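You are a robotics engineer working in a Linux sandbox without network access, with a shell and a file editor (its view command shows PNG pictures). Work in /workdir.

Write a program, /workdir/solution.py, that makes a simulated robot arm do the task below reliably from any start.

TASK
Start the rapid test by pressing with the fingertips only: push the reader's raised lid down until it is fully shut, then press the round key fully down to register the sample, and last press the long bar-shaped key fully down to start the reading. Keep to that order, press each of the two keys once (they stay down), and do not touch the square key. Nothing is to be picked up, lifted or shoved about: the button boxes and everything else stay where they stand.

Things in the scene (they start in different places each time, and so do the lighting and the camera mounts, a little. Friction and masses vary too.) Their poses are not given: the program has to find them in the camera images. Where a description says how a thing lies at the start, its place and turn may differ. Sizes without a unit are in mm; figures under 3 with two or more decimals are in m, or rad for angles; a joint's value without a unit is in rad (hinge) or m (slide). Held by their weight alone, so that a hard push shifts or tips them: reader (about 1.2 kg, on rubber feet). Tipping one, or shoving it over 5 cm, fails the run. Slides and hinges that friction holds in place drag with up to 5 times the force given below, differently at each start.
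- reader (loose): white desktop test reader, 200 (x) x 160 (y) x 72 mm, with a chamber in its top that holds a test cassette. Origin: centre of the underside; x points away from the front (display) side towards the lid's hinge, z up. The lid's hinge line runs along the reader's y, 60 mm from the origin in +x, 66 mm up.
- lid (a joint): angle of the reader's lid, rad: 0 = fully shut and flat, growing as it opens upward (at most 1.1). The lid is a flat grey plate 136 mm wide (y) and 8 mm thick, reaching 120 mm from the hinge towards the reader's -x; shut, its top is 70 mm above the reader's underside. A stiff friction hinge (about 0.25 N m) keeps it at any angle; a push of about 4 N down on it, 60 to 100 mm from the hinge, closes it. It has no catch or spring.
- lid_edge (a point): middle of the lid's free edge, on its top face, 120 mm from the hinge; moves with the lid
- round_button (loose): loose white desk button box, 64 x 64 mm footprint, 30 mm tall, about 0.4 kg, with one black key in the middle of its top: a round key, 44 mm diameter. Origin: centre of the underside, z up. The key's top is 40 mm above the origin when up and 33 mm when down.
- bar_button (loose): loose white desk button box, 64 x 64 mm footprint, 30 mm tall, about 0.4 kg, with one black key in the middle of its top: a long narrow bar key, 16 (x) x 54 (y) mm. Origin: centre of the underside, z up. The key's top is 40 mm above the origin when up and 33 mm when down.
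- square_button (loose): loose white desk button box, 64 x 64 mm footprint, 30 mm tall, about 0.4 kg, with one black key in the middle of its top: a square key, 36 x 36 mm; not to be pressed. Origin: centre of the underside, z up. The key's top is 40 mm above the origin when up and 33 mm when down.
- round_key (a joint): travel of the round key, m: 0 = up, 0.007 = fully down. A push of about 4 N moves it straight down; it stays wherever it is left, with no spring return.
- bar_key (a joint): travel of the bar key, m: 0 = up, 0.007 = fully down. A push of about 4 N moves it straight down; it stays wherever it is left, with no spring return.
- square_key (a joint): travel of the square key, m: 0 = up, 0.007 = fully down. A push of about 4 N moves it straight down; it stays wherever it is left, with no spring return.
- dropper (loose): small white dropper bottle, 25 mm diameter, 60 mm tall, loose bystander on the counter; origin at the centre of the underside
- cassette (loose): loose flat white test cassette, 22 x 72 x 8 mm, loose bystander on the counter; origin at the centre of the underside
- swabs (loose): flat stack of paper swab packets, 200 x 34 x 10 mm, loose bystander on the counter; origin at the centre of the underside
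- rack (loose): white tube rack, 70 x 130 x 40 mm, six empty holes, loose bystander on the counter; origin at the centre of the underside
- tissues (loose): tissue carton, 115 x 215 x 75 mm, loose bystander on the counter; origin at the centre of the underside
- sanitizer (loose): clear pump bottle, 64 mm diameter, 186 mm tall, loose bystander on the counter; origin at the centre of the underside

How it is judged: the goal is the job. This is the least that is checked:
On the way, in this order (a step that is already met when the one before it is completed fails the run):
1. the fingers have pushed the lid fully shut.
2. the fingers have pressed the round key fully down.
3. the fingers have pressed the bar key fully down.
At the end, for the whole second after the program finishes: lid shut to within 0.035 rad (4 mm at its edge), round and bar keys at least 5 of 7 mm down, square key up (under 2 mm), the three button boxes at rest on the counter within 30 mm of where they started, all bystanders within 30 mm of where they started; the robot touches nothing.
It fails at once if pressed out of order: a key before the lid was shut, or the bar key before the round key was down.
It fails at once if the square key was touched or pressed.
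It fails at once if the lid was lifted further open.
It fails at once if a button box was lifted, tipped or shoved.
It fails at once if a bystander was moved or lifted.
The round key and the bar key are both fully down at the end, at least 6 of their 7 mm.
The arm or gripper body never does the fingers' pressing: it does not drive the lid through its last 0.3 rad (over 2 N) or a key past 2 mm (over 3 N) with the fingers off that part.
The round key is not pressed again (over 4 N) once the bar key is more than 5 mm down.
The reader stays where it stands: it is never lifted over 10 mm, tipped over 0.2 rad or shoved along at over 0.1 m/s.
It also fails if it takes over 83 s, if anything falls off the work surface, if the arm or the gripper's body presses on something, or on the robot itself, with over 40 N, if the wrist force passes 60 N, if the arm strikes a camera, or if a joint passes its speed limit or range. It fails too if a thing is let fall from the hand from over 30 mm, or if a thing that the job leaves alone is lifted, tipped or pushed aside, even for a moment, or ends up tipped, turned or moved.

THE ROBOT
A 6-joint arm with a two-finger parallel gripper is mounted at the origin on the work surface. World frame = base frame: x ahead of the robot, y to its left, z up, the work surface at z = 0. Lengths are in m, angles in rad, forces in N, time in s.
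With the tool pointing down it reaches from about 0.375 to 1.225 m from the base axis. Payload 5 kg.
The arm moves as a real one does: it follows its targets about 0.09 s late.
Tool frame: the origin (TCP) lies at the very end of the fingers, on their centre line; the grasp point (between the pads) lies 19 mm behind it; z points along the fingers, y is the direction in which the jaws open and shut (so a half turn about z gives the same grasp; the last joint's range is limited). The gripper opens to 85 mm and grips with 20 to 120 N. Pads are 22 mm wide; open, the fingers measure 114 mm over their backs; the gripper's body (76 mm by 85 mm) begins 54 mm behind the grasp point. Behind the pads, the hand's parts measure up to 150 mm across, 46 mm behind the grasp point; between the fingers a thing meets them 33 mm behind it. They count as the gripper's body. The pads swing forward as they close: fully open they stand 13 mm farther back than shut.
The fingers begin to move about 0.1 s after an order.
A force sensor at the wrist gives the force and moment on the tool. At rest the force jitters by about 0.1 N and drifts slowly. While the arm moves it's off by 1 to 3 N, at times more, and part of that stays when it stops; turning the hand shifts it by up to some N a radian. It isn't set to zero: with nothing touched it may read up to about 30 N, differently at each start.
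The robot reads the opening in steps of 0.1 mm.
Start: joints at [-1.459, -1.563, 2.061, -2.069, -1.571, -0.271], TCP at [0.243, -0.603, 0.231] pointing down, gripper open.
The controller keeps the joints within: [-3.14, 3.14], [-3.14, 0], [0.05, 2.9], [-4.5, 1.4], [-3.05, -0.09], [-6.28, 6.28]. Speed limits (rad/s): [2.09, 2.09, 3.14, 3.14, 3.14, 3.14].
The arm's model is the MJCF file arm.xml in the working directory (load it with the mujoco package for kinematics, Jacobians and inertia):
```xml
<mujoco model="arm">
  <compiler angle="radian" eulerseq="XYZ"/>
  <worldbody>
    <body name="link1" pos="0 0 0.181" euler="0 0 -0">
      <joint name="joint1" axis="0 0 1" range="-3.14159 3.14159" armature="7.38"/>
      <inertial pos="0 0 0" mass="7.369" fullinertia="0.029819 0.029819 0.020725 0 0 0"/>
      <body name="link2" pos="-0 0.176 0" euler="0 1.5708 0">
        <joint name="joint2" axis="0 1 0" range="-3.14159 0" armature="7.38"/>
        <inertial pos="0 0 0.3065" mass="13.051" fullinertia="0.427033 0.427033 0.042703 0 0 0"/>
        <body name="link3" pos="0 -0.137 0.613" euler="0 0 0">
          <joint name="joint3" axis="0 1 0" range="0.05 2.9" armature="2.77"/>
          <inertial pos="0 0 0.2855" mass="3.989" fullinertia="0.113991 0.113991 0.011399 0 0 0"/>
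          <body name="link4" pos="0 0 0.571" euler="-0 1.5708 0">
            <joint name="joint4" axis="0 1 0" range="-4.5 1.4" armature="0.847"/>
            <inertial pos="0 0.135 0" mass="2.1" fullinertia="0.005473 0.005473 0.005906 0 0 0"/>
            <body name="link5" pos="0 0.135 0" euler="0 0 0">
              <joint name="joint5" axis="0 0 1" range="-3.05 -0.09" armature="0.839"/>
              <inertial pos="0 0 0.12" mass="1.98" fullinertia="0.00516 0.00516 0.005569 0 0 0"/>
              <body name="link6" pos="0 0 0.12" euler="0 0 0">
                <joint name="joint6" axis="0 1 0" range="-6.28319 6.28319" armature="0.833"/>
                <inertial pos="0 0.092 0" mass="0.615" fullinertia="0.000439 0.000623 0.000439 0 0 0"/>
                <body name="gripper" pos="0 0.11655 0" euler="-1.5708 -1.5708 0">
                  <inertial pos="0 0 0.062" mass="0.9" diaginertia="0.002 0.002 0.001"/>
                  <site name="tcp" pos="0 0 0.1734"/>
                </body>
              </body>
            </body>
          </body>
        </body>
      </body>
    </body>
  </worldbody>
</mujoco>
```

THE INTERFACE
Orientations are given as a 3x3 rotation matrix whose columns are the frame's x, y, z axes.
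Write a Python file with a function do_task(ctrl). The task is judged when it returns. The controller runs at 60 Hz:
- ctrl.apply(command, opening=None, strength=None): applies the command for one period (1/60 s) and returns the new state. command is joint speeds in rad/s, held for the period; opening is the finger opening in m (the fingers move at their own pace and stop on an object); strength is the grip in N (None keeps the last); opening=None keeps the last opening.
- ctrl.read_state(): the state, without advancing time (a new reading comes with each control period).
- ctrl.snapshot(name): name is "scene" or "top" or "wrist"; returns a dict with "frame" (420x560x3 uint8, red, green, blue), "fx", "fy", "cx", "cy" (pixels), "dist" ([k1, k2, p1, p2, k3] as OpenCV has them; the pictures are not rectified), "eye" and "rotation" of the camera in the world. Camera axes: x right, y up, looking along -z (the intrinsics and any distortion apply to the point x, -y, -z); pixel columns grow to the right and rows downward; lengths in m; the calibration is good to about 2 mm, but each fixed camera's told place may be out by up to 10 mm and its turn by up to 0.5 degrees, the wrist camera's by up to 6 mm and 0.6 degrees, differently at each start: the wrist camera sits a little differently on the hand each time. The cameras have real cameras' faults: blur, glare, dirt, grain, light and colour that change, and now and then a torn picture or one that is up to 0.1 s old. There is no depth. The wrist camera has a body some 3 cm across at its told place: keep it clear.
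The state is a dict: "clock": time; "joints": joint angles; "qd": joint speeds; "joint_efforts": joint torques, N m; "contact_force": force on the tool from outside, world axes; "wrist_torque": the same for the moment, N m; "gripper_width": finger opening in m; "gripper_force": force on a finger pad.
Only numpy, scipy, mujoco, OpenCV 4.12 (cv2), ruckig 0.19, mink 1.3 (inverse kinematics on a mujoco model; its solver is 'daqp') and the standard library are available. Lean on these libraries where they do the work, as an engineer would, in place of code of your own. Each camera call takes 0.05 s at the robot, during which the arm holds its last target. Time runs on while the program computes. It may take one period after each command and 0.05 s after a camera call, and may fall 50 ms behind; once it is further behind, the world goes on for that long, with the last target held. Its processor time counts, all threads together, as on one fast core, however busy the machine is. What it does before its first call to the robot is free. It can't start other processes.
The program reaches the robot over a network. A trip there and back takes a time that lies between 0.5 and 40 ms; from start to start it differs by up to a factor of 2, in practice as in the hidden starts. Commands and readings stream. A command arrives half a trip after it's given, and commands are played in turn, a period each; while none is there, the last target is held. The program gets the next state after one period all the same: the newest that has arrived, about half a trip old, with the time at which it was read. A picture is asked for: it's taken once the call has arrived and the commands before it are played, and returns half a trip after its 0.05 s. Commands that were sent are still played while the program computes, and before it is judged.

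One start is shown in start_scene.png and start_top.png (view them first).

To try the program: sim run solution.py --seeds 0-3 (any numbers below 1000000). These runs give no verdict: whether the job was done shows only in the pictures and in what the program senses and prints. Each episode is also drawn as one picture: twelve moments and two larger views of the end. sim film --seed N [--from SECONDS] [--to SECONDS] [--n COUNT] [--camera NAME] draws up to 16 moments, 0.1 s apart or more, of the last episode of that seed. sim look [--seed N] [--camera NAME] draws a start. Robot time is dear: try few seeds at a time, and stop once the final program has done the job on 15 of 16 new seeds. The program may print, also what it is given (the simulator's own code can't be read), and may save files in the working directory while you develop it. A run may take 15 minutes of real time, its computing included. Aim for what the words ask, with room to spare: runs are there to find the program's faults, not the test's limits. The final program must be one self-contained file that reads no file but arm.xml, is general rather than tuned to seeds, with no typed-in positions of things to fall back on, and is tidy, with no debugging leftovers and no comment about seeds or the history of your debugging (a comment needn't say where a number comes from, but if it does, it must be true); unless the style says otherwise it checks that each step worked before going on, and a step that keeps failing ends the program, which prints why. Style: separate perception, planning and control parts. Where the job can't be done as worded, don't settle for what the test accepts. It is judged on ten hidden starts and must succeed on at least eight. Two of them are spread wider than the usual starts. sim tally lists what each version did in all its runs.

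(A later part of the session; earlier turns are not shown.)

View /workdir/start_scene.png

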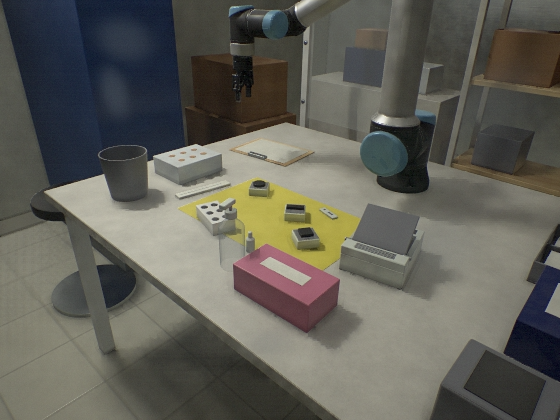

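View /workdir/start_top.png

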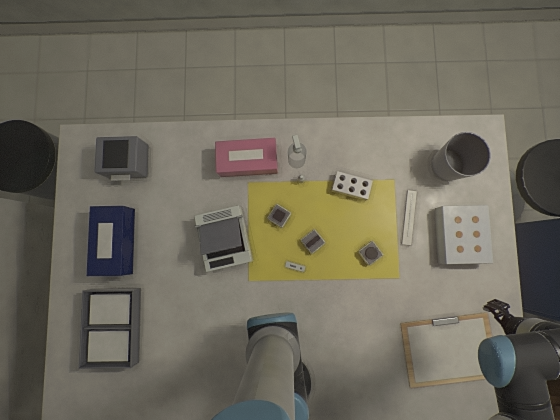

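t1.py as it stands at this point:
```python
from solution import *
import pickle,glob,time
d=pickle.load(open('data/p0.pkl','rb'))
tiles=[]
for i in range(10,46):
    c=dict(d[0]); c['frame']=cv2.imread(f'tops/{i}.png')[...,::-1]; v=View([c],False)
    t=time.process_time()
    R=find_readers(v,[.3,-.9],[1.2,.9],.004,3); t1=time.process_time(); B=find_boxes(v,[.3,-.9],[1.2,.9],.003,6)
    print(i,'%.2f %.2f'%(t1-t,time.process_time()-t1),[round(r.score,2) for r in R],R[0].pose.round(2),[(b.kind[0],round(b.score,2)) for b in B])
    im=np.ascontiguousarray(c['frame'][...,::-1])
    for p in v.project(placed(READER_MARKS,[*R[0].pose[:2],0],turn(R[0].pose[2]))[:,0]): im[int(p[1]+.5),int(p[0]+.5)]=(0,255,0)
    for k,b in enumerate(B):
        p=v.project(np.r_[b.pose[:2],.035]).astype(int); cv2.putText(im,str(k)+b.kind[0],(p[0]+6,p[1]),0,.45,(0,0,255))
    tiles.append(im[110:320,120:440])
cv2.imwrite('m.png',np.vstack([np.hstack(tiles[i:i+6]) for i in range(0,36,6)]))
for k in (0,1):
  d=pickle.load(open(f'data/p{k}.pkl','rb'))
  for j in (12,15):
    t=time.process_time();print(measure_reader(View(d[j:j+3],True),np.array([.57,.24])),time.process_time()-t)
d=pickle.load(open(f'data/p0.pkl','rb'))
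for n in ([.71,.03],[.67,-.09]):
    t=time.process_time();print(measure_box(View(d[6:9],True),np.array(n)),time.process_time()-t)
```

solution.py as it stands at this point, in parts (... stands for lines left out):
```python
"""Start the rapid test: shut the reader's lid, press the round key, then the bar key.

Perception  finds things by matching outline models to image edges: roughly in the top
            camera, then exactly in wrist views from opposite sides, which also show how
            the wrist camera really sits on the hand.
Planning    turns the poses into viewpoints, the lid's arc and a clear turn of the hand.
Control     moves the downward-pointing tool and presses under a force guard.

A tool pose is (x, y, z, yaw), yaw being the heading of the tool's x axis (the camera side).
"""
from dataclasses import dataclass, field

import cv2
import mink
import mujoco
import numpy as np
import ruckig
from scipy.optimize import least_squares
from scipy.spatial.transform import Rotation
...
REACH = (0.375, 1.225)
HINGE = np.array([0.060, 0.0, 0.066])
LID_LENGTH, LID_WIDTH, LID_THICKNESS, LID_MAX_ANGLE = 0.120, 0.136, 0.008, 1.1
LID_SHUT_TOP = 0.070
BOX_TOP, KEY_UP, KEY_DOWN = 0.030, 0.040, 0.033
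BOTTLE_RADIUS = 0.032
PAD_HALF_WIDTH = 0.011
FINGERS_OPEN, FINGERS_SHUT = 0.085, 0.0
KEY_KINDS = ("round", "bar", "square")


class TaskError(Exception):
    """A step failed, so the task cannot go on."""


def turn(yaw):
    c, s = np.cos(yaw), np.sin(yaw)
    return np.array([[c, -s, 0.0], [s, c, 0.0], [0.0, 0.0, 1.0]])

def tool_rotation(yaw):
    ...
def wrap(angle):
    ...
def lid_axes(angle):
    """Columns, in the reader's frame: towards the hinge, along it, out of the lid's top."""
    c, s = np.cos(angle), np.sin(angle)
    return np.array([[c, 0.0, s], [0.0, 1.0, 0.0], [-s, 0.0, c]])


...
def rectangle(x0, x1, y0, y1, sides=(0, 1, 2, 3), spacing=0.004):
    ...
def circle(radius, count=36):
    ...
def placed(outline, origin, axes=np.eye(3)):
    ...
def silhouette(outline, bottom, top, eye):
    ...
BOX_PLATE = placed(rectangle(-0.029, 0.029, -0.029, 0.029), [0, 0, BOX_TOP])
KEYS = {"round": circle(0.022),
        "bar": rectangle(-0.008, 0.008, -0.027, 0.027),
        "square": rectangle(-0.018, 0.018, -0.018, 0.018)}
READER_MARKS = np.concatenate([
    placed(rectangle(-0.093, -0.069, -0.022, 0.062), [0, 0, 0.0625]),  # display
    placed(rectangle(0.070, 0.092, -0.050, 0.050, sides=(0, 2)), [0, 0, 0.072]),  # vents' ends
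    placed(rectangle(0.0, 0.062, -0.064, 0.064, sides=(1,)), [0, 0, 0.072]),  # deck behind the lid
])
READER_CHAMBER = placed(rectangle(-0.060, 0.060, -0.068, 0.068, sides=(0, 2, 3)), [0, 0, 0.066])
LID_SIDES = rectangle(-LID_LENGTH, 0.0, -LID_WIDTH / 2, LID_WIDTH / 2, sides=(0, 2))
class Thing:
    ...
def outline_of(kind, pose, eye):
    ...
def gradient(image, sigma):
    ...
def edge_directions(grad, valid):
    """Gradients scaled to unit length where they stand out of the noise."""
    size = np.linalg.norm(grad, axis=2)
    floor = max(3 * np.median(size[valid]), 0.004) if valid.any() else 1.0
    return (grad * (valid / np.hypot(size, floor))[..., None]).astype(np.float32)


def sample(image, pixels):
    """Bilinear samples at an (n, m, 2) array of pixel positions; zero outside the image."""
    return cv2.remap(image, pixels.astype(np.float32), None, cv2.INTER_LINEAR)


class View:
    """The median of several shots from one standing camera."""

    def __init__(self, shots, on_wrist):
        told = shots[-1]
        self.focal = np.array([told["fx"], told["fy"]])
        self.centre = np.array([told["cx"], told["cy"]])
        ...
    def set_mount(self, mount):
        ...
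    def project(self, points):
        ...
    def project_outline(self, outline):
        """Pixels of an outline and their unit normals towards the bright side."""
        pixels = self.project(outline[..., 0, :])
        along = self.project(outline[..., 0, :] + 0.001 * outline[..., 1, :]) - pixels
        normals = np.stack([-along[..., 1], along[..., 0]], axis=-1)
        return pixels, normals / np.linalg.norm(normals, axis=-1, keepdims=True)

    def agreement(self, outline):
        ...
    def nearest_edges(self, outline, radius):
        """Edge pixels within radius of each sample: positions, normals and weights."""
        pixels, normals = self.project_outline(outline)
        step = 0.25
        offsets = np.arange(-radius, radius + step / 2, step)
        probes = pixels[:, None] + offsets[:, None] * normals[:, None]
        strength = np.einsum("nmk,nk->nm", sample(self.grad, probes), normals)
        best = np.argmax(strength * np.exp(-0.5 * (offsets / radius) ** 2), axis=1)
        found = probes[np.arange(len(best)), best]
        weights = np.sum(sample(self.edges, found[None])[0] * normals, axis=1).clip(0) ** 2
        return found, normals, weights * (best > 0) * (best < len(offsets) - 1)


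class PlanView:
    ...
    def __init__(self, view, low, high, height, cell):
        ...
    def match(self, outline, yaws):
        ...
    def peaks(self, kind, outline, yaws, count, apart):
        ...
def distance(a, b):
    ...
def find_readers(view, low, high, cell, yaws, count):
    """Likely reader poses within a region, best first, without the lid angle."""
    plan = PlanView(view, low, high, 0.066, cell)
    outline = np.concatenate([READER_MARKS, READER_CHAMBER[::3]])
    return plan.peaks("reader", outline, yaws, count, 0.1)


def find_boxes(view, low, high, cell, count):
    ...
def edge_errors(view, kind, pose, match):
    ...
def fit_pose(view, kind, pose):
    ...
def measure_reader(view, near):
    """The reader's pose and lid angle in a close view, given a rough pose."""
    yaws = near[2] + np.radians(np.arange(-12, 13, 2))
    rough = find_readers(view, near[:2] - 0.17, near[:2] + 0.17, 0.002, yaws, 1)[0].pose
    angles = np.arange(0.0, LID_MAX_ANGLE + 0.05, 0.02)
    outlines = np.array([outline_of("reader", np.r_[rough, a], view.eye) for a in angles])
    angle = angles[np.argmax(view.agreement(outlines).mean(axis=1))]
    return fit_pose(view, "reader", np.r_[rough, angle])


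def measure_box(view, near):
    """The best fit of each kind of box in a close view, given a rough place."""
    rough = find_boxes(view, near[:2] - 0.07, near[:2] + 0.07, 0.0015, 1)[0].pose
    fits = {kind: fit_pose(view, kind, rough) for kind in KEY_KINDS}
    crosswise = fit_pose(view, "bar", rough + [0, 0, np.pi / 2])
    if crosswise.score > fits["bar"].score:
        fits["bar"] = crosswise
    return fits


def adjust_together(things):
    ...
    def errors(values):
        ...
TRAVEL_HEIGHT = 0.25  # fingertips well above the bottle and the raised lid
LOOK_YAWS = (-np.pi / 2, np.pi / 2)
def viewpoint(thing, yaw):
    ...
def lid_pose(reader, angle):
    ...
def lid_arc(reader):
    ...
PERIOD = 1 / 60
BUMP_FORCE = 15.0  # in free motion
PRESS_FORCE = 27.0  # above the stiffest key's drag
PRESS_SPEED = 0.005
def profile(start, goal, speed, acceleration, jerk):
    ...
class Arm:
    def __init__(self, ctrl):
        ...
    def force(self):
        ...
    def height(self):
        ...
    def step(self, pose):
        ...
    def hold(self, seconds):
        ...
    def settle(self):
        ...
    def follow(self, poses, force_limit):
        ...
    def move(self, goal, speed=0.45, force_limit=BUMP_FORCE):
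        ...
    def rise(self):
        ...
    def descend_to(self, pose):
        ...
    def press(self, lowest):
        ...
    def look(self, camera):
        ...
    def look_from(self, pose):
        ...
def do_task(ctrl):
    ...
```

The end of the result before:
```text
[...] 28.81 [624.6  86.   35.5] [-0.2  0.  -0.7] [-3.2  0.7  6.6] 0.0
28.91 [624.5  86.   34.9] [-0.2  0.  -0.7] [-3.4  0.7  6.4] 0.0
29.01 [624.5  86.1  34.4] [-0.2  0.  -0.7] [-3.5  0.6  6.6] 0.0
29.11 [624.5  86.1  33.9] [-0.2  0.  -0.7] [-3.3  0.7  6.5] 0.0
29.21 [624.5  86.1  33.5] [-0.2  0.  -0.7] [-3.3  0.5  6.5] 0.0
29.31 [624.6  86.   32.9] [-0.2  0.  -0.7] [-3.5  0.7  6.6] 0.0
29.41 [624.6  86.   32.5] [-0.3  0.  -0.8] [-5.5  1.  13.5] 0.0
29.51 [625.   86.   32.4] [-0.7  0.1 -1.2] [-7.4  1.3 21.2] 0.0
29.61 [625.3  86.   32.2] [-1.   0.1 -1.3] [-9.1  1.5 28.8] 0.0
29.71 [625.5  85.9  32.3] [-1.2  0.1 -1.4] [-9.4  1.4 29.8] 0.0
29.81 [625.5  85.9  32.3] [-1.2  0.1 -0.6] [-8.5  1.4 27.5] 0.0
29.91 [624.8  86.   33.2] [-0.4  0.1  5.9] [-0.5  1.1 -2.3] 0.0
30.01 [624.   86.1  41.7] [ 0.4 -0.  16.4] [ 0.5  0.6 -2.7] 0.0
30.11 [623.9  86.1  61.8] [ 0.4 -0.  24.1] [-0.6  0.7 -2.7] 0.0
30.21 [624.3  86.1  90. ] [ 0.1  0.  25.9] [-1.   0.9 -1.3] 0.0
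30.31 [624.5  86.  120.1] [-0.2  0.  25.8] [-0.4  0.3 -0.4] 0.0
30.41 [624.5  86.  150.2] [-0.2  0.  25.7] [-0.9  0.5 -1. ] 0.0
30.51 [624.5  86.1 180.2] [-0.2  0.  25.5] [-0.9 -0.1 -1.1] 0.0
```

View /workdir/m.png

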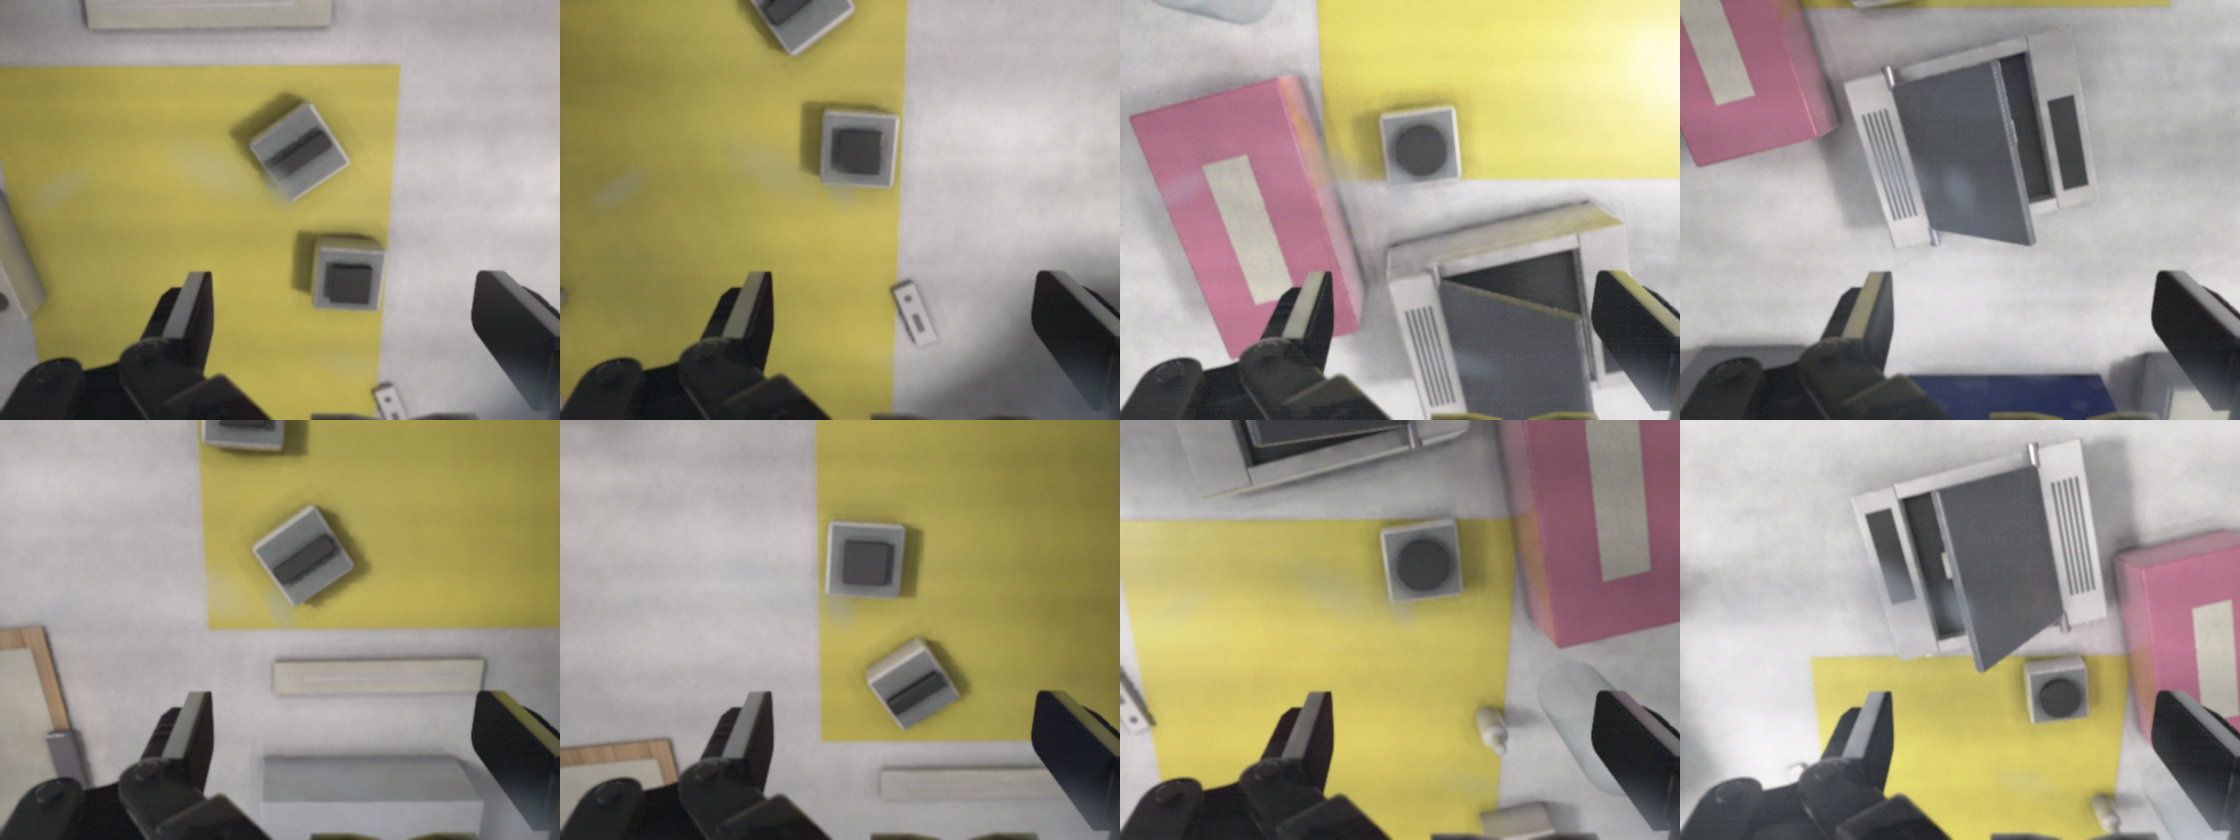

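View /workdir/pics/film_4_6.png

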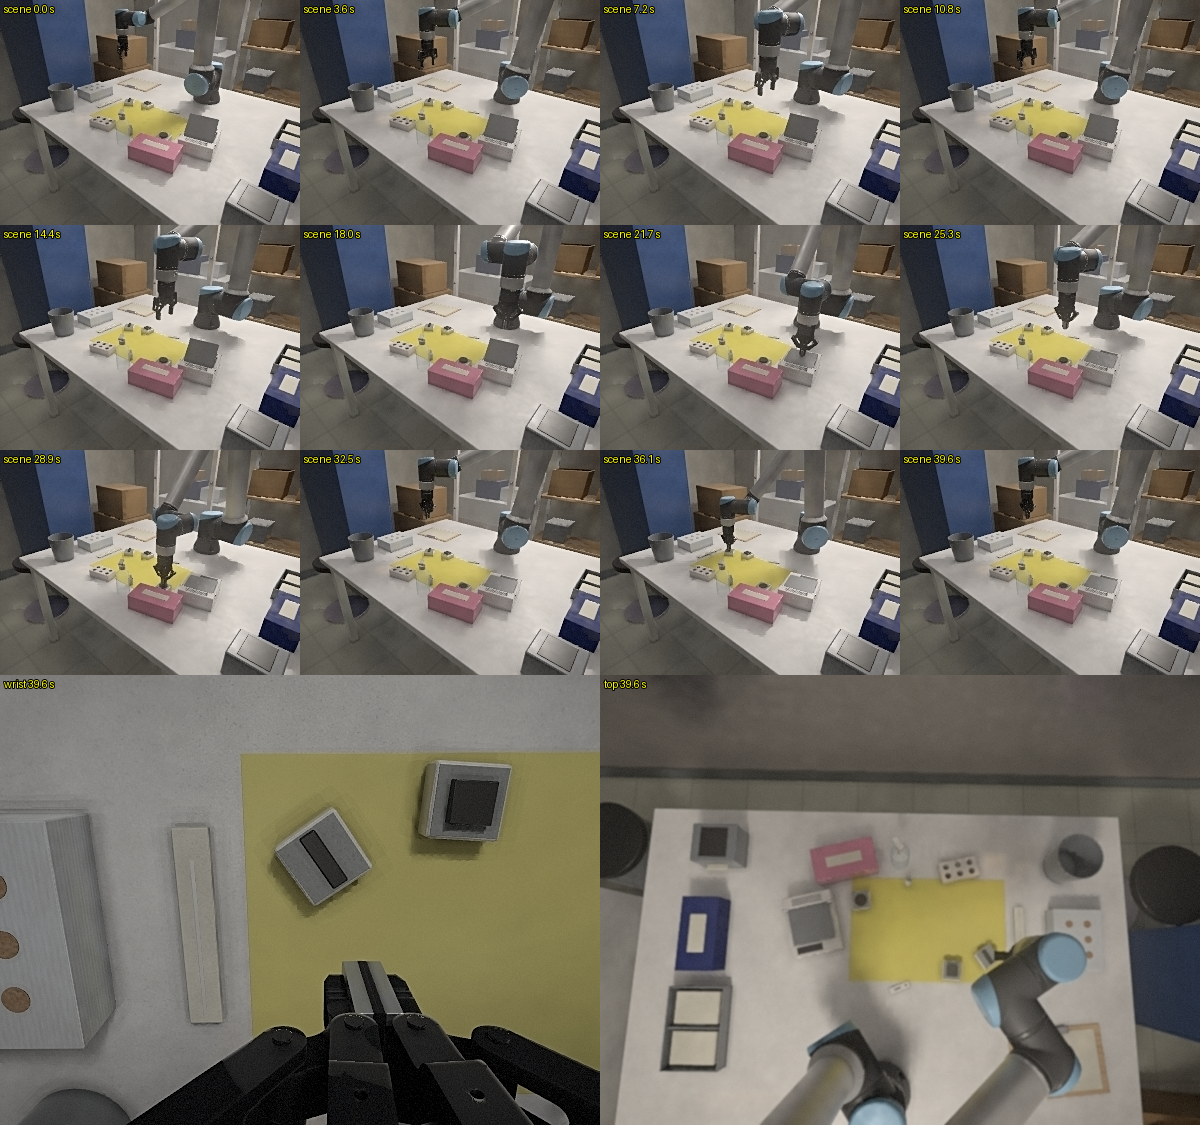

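```bash
cd /workdir; cat > solution.py <<'E'
"""Start the rapid test: shut the reader's lid, press the round key, then the bar key.

Perception  finds things roughly in the top camera, then measures them in two wrist views
            half a turn apart, in whose mean the wrist camera's mounting error cancels.
Planning    turns the poses into viewpoints, the lid's arc and a clear turn of the hand.
Control     moves the downward-pointing tool and presses under a force guard.

A tool pose is (x, y, z, yaw), yaw being the heading of the tool's x axis (the camera side).
"""
from dataclasses import dataclass
from itertools import permutations

import cv2
import mink
import mujoco
import numpy as np
import ruckig
from scipy.optimize import least_squares
from scipy.special import ndtr

cv2.setNumThreads(1)

REACH = (0.375, 1.225)
HINGE = np.array([0.060, 0.0, 0.066])
LID_LENGTH, LID_WIDTH, LID_THICKNESS, LID_MAX_ANGLE = 0.120, 0.136, 0.008, 1.1
LID_SHUT_TOP = 0.070
BOX_TOP, KEY_UP, KEY_DOWN = 0.030, 0.040, 0.033
KEY_KINDS = ("round", "bar", "square")
BOTTLE_RADIUS, BOTTLE_SHOULDER = 0.032, 0.120
PAD_HALF_WIDTH = 0.011
FINGERS_OPEN, FINGERS_SHUT = 0.085, 0.0


class TaskError(Exception):
    """A step failed, so the task cannot go on."""


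def turn(yaw):
    c, s = np.cos(yaw), np.sin(yaw)
    return np.array([[c, -s, 0.0], [s, c, 0.0], [0.0, 0.0, 1.0]])


def wrap(angle, period=2 * np.pi):
    return (angle + period / 2) % period - period / 2


def distance(a, b):
    """Distance between two poses in the plane of the counter."""
    return float(np.linalg.norm(a[:2] - b[:2]))


def rectangle_distance(x, y, half_x, half_y):
    """Signed distance to a rectangle about the origin, negative inside."""
    dx, dy = np.abs(x) - half_x, np.abs(y) - half_y
    return np.hypot(dx.clip(0), dy.clip(0)) + np.maximum(dx, dy).clip(max=0)


def lid_axes(angle):
    """Columns, in the reader's frame: towards the hinge, along it, out of the lid's top."""
    c, s = np.cos(angle), np.sin(angle)
    return np.array([[c, 0.0, s], [0.0, 1.0, 0.0], [-s, 0.0, c]])


# ================================================================== perception: images
# An outline is an (n, 2, 3) array: for each sample a point on an edge and the edge's
# direction, running anticlockwise around the darker side.

@dataclass
class Fit:
    """A pose, (x, y, yaw) with the lid angle added for the reader, and its quality up to 1."""
    pose: np.ndarray
    score: float


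def gradient(image):
    smooth = cv2.GaussianBlur(image, (0, 0), 1.0)
    return np.dstack([cv2.Sobel(smooth, cv2.CV_32F, 1, 0), cv2.Sobel(smooth, cv2.CV_32F, 0, 1)]) / 8


def edge_directions(grad, valid):
    """Gradients scaled to unit length where they stand out of the noise."""
    size = np.linalg.norm(grad, axis=2)
    floor = max(3 * np.median(size[valid]), 0.004) if valid.any() else 1.0
    return (grad * (valid / np.hypot(size, floor))[..., None]).astype(np.float32)


def sample(image, pixels):
    """Bilinear samples at an (n, m, 2) array of pixel positions; zero outside the image."""
    return cv2.remap(image, pixels.astype(np.float32), None, cv2.INTER_LINEAR)


class View:
    """The median of several shots from one standing camera."""

    def __init__(self, shots, on_wrist):
        told = shots[-1]
        self.focal = np.array([told["fx"], told["fy"]])
        self.centre = np.array([told["cx"], told["cy"]])
        self.dist = np.array(told["dist"])
        self.eye, self.axes = np.array(told["eye"]), np.array(told["rotation"])
        # Red and green only: the yellow mat is then about as bright as the counter.
        grey = np.median([s["frame"][..., :2].mean(axis=2, dtype=np.float32) for s in shots], axis=0)
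        self.image = np.log(grey + 10)
        self.valid = np.zeros(grey.shape, np.float32)
        self.valid[3:-3, 3:-3] = 1
        if on_wrist:  # the open fingers
            self.valid[250:, :220] = self.valid[250:, 430:] = self.valid[380:] = 0
        self.grad = gradient(self.image) * self.valid[..., None]
        self.edges = edge_directions(self.grad, self.valid > 0)

    def project(self, points):
        local = (points - self.eye) @ self.axes
        x, y = -local[..., 0] / local[..., 2], local[..., 1] / local[..., 2]
        if self.dist.any():
            k1, k2, p1, p2, k3 = self.dist
            r2 = np.minimum(x * x + y * y, 1.5)
            radial = 1 + r2 * (k1 + r2 * (k2 + r2 * k3))
            x, y = (x * radial + 2 * p1 * x * y + p2 * (r2 + 2 * x * x),
                    y * radial + 2 * p2 * x * y + p1 * (r2 + 2 * y * y))
        return np.stack([x, y], axis=-1) * self.focal + self.centre

    def plan(self, low, high, height, cell):
        """Resample on a horizontal plane: world points, their brightness, and which are seen."""
        xs, ys = np.arange(low[0], high[0], cell), np.arange(low[1], high[1], cell)
        points = np.stack(np.broadcast_arrays(xs[None], ys[:, None], height), axis=-1)
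        pixels = self.project(points)
        seen = cv2.erode(sample(self.valid, pixels), np.ones((7, 7))) > 0.99
        return points, sample(self.image, pixels), seen

    def project_outline(self, outline):
        """Pixels of an outline and their unit normals towards the bright side."""
        pixels = self.project(outline[..., 0, :])
        along = self.project(outline[..., 0, :] + 0.001 * outline[..., 1, :]) - pixels
        normals = np.stack([-along[..., 1], along[..., 0]], axis=-1)
        return pixels, normals / np.linalg.norm(normals, axis=-1, keepdims=True)

    def agreement(self, outlines):
        """For each sample of a stack of outlines: its agreement with the image, 0 to 1, and if it is seen."""
        pixels, normals = self.project_outline(outlines)
        edges = sample(self.edges, pixels)
        strength = np.linalg.norm(edges, axis=-1) + 1e-9
        alignment = (np.sum(edges * normals, axis=-1) / strength).clip(0)
        return strength * alignment ** 12, sample(self.valid, pixels)

    def nearest_edges(self, outline, radius):
        """Edge pixels within radius of each sample: positions, normals and weights."""
        pixels, normals = self.project_outline(outline)
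        offsets = np.linspace(-radius, radius, 8 * radius + 1)
        probes = pixels[:, None] + offsets[:, None] * normals[:, None]
        strength = np.einsum("nmk,nk->nm", sample(self.grad, probes), normals)
        best = np.argmax(strength * np.exp(-0.5 * (offsets / radius) ** 2), axis=1)
        found = probes[np.arange(len(best)), best]
        weights = np.sum(sample(self.edges, found[None])[0] * normals, axis=1).clip(0) ** 2
        return found, normals, weights * (best > 0) * (best < len(offsets) - 1)


def best_places(points, scores, yaws, count, apart):
    """The best distinct poses in a stack of score maps, one map for each yaw."""
    score, which = np.max(scores, axis=0), np.argmax(scores, axis=0)
    found = []
    for _ in range(count):
        cell = np.unravel_index(np.argmax(score), score.shape)
        found.append(Fit(np.r_[points[cell][:2], yaws[which[cell]]], float(score[cell])))
        score[np.linalg.norm(points - points[cell], axis=-1) < apart] = -1
    return found


def rectangle(x0, x1, y0, y1, z, sides=(0, 1, 2, 3)):
    """Outline of a level rectangle; sides 0 to 3 face -y, +x, +y and -x."""
    corners = np.array([[x0, y0, z], [x1, y0, z], [x1, y1, z], [x0, y1, z], [x0, y0, z]])
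    samples = []
    for side in sides:
        span = corners[side + 1] - corners[side]
        length = np.linalg.norm(span)
        count = round(length / 0.004)
        samples += [(corners[side] + span * (i + 0.5) / count, span / length) for i in range(count)]
    return np.array(samples)


def placed(outline, origin, axes):
    moved = outline @ axes.T
    moved[:, 0] += origin
    return moved


# ================================================================== perception: reader

READER_MARKS = np.concatenate([
    rectangle(-0.093, -0.069, -0.022, 0.062, 0.0625),  # display
    rectangle(0.070, 0.092, -0.050, 0.050, 0.072, sides=(0, 2)),  # ends of the vents
    rectangle(0.0, 0.062, -0.064, 0.064, 0.072, sides=(1,)),  # deck behind the lid
])
READER_CHAMBER = rectangle(-0.060, 0.060, -0.068, 0.068, 0.062, sides=(0, 2, 3))
LID_SIDES = rectangle(-LID_LENGTH, 0.0, -LID_WIDTH / 2, LID_WIDTH / 2, 0.0, sides=(0, 2))


def reader_outline(pose, eye):
    """World outline of the reader's marks and of the lid's sides, as seen from eye."""
    origin, axes = np.array([pose[0], pose[1], 0.0]), turn(pose[2])
    sides = LID_SIDES.copy()
    side_y = sides[:, 0, 1]
    wall_visible = (((eye - origin) @ axes)[1] - side_y) * side_y > 0
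    sides[:, 0, 2] = np.where(wall_visible, -LID_THICKNESS / 2, LID_THICKNESS / 2)
    return placed(np.concatenate([READER_MARKS, placed(sides, HINGE, lid_axes(pose[3]))]), origin, axes)


def find_readers(view, low, high, cell, yaws, count):
    """Likely reader poses within a region, best first, without the lid angle."""
    points, image, seen = view.plan(low, high, HINGE[2], cell)
    outline = np.concatenate([READER_MARKS, READER_CHAMBER[::3]])
    half = int(np.linalg.norm(outline[:, 0, :2], axis=1).max() / cell) + 2
    edges = np.pad(edge_directions(gradient(image), seen), ((half, half), (half, half), (0, 0)))
    scores = []
    for yaw in yaws:
        turned = outline @ turn(yaw).T
        cols, rows = np.round(turned[:, 0, :2] / cell + half).astype(int).T
        template = np.zeros((2 * half + 1, 2 * half + 1, 2), np.float32)
        np.add.at(template, (rows, cols), np.c_[turned[:, 1, 1], -turned[:, 1, 0]] / len(outline))
        scores.append(cv2.matchTemplate(edges, template, cv2.TM_CCORR))
    return best_places(points, scores, yaws, count, 0.1)


def measure_reader(view, near):
    """The reader's pose and lid angle in a close view, given a rough pose."""
    yaws = near[2] + np.radians(np.arange(-12, 13, 2))
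    rough = find_readers(view, near[:2] - 0.17, near[:2] + 0.17, 0.002, yaws, 1)[0].pose

    def quality(poses):
        return view.agreement(np.array([reader_outline(p, view.eye) for p in poses]))[0].mean(axis=1)

    def errors(pose, found, normals, weights):
        return weights * np.sum((view.project(reader_outline(pose, view.eye)[:, 0]) - found) * normals, axis=1)

    trials = [np.r_[rough, angle] for angle in np.arange(0.0, LID_MAX_ANGLE + 0.05, 0.02)]
    pose = trials[np.argmax(quality(trials))]
    for radius in (5, 3, 2):
        edges = view.nearest_edges(reader_outline(pose, view.eye), radius)
        pose = least_squares(errors, pose, args=edges, loss="soft_l1", f_scale=0.5, x_scale="jac", max_nfev=8).x
    return Fit(pose, float(quality([pose])[0]))


# ================================================================== perception: button boxes
# A box's top is a white rim around a grey plate, with the black key in the middle.

PLATE_HALF, RIM_HALF = 0.029, 0.031


def key_distance(kind, x, y):
    if kind == "round":
        return np.hypot(x, y) - 0.022
    return rectangle_distance(x, y, *{"bar": (0.008, 0.027), "square": (0.018, 0.018)}[kind])


def box_template(kind, yaw, cell):
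    """Log brightness of a box's top seen from straight above, and the mask of that top."""
    half = int(RIM_HALF * np.sqrt(2) / cell) + 1
    u, v = np.meshgrid(*[np.arange(-half, half + 1) * cell] * 2)
    x, y = u * np.cos(yaw) + v * np.sin(yaw), v * np.cos(yaw) - u * np.sin(yaw)
    rim = rectangle_distance(x, y, PLATE_HALF, PLATE_HALF)
    shade = 0.4 * ndtr(rim / cell) - 0.8 * ndtr(-key_distance(kind, x, y) / cell)
    return shade.astype(np.float32), (rim < RIM_HALF - PLATE_HALF).astype(np.float32)


def find_boxes(view, low, high, cell, count, kinds=KEY_KINDS):
    """Likely button boxes of the given kinds within a region, best first."""
    points, image, seen = view.plan(low, high, (BOX_TOP + KEY_UP) / 2, cell)
    image = np.where(seen, image, np.median(image)) - np.median(image)
    scores, yaws = [], []
    for kind in kinds:
        for yaw in np.radians(np.arange(0, 180 if kind == "bar" else 90, 10)):
            shade, mask = box_template(kind, yaw, cell)
            padded = np.pad(image, len(shade) // 2, mode="edge")
            score = cv2.matchTemplate(padded, shade, cv2.TM_CCOEFF_NORMED, mask=mask)
            scores.append(np.where(seen & (np.abs(score) <= 1), score, -1))
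            yaws.append(yaw)
    return best_places(points, scores, yaws, count, 0.055)


def fit_box(view, kind, rough):
    """Fit one kind of box top to the picture; the score is the share of the shading it explains."""
    grid = np.stack(np.meshgrid(*[np.linspace(-RIM_HALF, RIM_HALF, 48)] * 2, 0.0), axis=-1)[:, :, 0]
    blur = 0.0014

    def layers(points, pose):
        axes = turn(pose[2])
        local = (points - [*pose[:2], 0.0]) @ axes
        # The key's top hides the plate a little farther from the camera than its foot does.
        lean = (points - view.eye) @ axes * (KEY_UP - BOX_TOP) / (view.eye[2] - BOX_TOP)
        foot = key_distance(kind, local[:, 0], local[:, 1])
        top = key_distance(kind, *(local - lean)[:, :2].T)
        rim = rectangle_distance(local[:, 0], local[:, 1], PLATE_HALF, PLATE_HALF)
        sides = [ndtr(rim / blur) * (sign * local[:, 0] > np.abs(local[:, 1])) for sign in (1, -1)]
        sides += [ndtr(rim / blur) * (sign * local[:, 1] >= np.abs(local[:, 0])) for sign in (1, -1)]
        return np.column_stack([np.ones(len(points)), ndtr(-top / blur), ndtr(-np.minimum(top, foot) / blur), *sides])

    def errors(pose, points, shade):
        basis = layers(points, pose)
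        return basis @ np.linalg.lstsq(basis, shade, rcond=None)[0] - shade

    pose = rough
    for _ in range(3):
        points = grid @ turn(pose[2]).T + [*pose[:2], BOX_TOP]
        shade = sample(view.image, view.project(points)).ravel().astype(float)
        step = np.array([0.004, 0.004, 0.15])
        fit = least_squares(errors, pose, args=(points.reshape(-1, 3), shade), bounds=(pose - step, pose + step),
                            x_scale=step, max_nfev=6)
        pose = fit.x
    return Fit(pose, float(1 - np.mean(fit.fun ** 2) / (np.var(shade) + 1e-4)))


def measure_box(view, near):
    """The best fit of each kind of box in a close view, given a rough place."""
    return {kind: fit_box(view, kind, find_boxes(view, near[:2] - 0.07, near[:2] + 0.07, 0.0015, 1, [kind])[0].pose)
            for kind in KEY_KINDS}
E
cat > t1.py <<'E'
from solution import *
import pickle,glob,time
np.set_printoptions(precision=4,suppress=True)
d=pickle.load(open('data/p0.pkl','rb'))
tiles=[]
for i in range(10,46):
    c=dict(d[0]); c['frame']=cv2.imread(f'tops/{i}.png')[...,::-1]; v=View([c],False)
    t1=time.process_time(); B=find_boxes(v,[.3,-.9],[1.2,.9],.003,6)
    print(i,'%.2f'%(time.process_time()-t1),[round(b.score,2) for b in B])
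    im=np.ascontiguousarray(c['frame'][...,::-1])
    for k,b in enumerate(B):
        p=v.project(np.r_[b.pose[:2],.035]).astype(int); cv2.putText(im,str(k),(p[0]+6,p[1]),0,.45,(0,0,255))
    tiles.append(im[110:320,120:440])
cv2.imwrite('m.png',np.vstack([np.hstack(tiles[i:i+6]) for i in range(0,36,6)]))
sh,log=pickle.load(open('data/r00.pkl','rb'))
for j,n in ((1,[.44,-.347]),(5,[.44,-.347]),(2,[.395,-.228]),(6,[.395,-.228]),(3,[.62,.086]),(7,[.62,.086])):
    t=time.process_time();print(measure_box(View(sh[3*j:3*j+3],True),np.array(n)),time.process_time()-t)
for n in ([.69,.03],[.645,-.1]):
    t=time.process_time();print(measure_box(View(d[6:9],True),np.array(n)),time.process_time()-t)
E
OMP_NUM_THREADS=1 python t1.py
```

View /workdir/m.png

```text
10 2.36 [0.94, 0.94, 0.9, 0.83, 0.83, 0.82]
11 2.02 [0.92, 0.89, 0.88, 0.78, 0.77, 0.76]
12 1.98 [0.94, 0.92, 0.91, 0.87, 0.86, 0.86]
13 2.27 [0.95, 0.93, 0.93, 0.83, 0.83, 0.82]
14 2.15 [0.96, 0.94, 0.93, 0.83, 0.77, 0.76]
15 2.37 [0.91, 0.91, 0.9, 0.86, 0.84, 0.81]
16 2.33 [0.96, 0.94, 0.84, 0.83, 0.83, 0.8]
17 1.79 [0.96, 0.94, 0.91, 0.83, 0.78, 0.78]
18 1.92 [0.95, 0.94, 0.91, 0.79, 0.79, 0.78]
19 2.03 [0.96, 0.91, 0.9, 0.84, 0.82, 0.82]
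20 2.17 [0.95, 0.94, 0.9, 0.79, 0.78, 0.76]
21 1.83 [0.94, 0.94, 0.94, 0.88, 0.83, 0.81]
22 1.90 [0.96, 0.95, 0.88, 0.85, 0.81, 0.8]
23 2.01 [0.94, 0.94, 0.91, 0.83, 0.77, 0.76]
24 2.03 [0.95, 0.93, 0.93, 0.86, 0.86, 0.85]
25 2.06 [0.92, 0.91, 0.91, 0.86, 0.85, 0.79]
26 2.12 [0.95, 0.93, 0.93, 0.84, 0.8, 0.78]
27 1.98 [0.94, 0.91, 0.86, 0.83, 0.76, 0.75]
28 1.95 [0.93, 0.91, 0.9, 0.83, 0.81, 0.81]
29 2.19 [0.96, 0.95, 0.95, 0.84, 0.82, 0.81]
30 1.96 [0.95, 0.91, 0.9, 0.85, 0.84, 0.83]
31 2.25 [0.95, 0.93, 0.91, 0.8, 0.77, 0.76]
32 1.94 [0.93, 0.93, 0.91, 0.9, 0.83, 0.81]
33 2.04 [0.94, 0.93, 0.89, 0.84, 0.83, 0.82]
34 1.79 [0.94, 0.93, 0.9, 0.84, 0.82, 0.81]
35 2.24 [0.93, 0.93, 0.9, 0.81, 0.77, 0.76]
36 2.27 [0.92, 0.9, 0.89, 0.83, 0.79, 0.78]
37 1.80 [0.94, 0.93, 0.92, 0.87, 0.85, 0.81]
38 1.64 [0.95, 0.94, 0.93, 0.88, 0.83, 0.82]
39 1.58 [0.94, 0.87, 0.85, 0.84, 0.81, 0.79]
40 1.76 [0.94, 0.94, 0.93, 0.83, 0.81, 0.8]
41 1.42 [0.94, 0.94, 0.93, 0.79, 0.77, 0.76]
42 1.52 [0.92, 0.92, 0.92, 0.89, 0.77, 0.76]
43 1.83 [0.96, 0.95, 0.93, 0.84, 0.81, 0.81]
44 1.48 [0.93, 0.93, 0.92, 0.88, 0.86, 0.83]
45 1.84 [0.93, 0.92, 0.88, 0.87, 0.85, 0.81]
{'round': Fit(pose=array([ 0.4398, -0.3515,  0.629 ]), score=0.5354907049022172), 'bar': Fit(pose=array([ 0.439 , -0.3484,  2.1571]), score=0.8714358485473135), 'square': Fit(pose=array([ 0.4389, -0.3517,  1.162 ]), score=0.5072179534561687)} 0.5737031789999918
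{'round': Fit(pose=array([ 0.4415, -0.3472,  0.6284]), score=0.5319624965208777), 'bar': Fit(pose=array([ 0.442 , -0.348 ,  2.2689]), score=0.7896861580824255), 'square': Fit(pose=array([ 0.4457, -0.3456,  1.3908]), score=0.43239407345908343)} 0.4763871210000019
{'round': Fit(pose=array([ 0.3936, -0.2277, -0.0612]), score=0.8961440489232866), 'bar': Fit(pose=array([ 0.3955, -0.2265,  0.8853]), score=0.4663453697940432), 'square': Fit(pose=array([ 0.3937, -0.227 , -0.0423]), score=0.9022573364946843)} 0.5514705769999892
{'round': Fit(pose=array([ 0.3964, -0.2274, -0.0516]), score=0.8617042108172114), 'bar': Fit(pose=array([ 0.4005, -0.2277,  1.0113]), score=0.44123526514001976), 'square': Fit(pose=array([ 0.397 , -0.2275,  0.    ]), score=0.8479852738476297)} 0.5015522009999955
{'round': Fit(pose=array([0.625 , 0.0865, 0.1745]), score=0.9471180106505371), 'bar': Fit(pose=array([0.6235, 0.0865, 0.1745]), score=0.6260094130890685), 'square': Fit(pose=array([0.625 , 0.0865, 0.1745]), score=0.8482148751320556)} 0.43606053499999575
{'round': Fit(pose=array([0.628 , 0.0865, 0.1745]), score=0.9283383811129607), 'bar': Fit(pose=array([0.6265, 0.0865, 1.7453]), score=0.6304652728143754), 'square': Fit(pose=array([0.628 , 0.0865, 0.1745]), score=0.82814422847582)} 0.4938091850000035
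{'round': Fit(pose=array([0.692 , 0.023 , 1.0472]), score=0.6612463735680203), 'bar': Fit(pose=array([0.689 , 0.0245, 1.0472]), score=0.340494169659988), 'square': Fit(pose=array([0.6906, 0.0238, 1.225 ]), score=0.6593556175404552)} 0.5091015600000048
{'round': Fit(pose=array([ 0.6468, -0.105 ,  1.1398]), score=0.9045509136797228), 'bar': Fit(pose=array([ 0.6464, -0.1064,  0.5435]), score=0.45491444071198406), 'square': Fit(pose=array([ 0.6458, -0.1047,  1.1474]), score=0.929162857738802)} 0.5710808850000006
```

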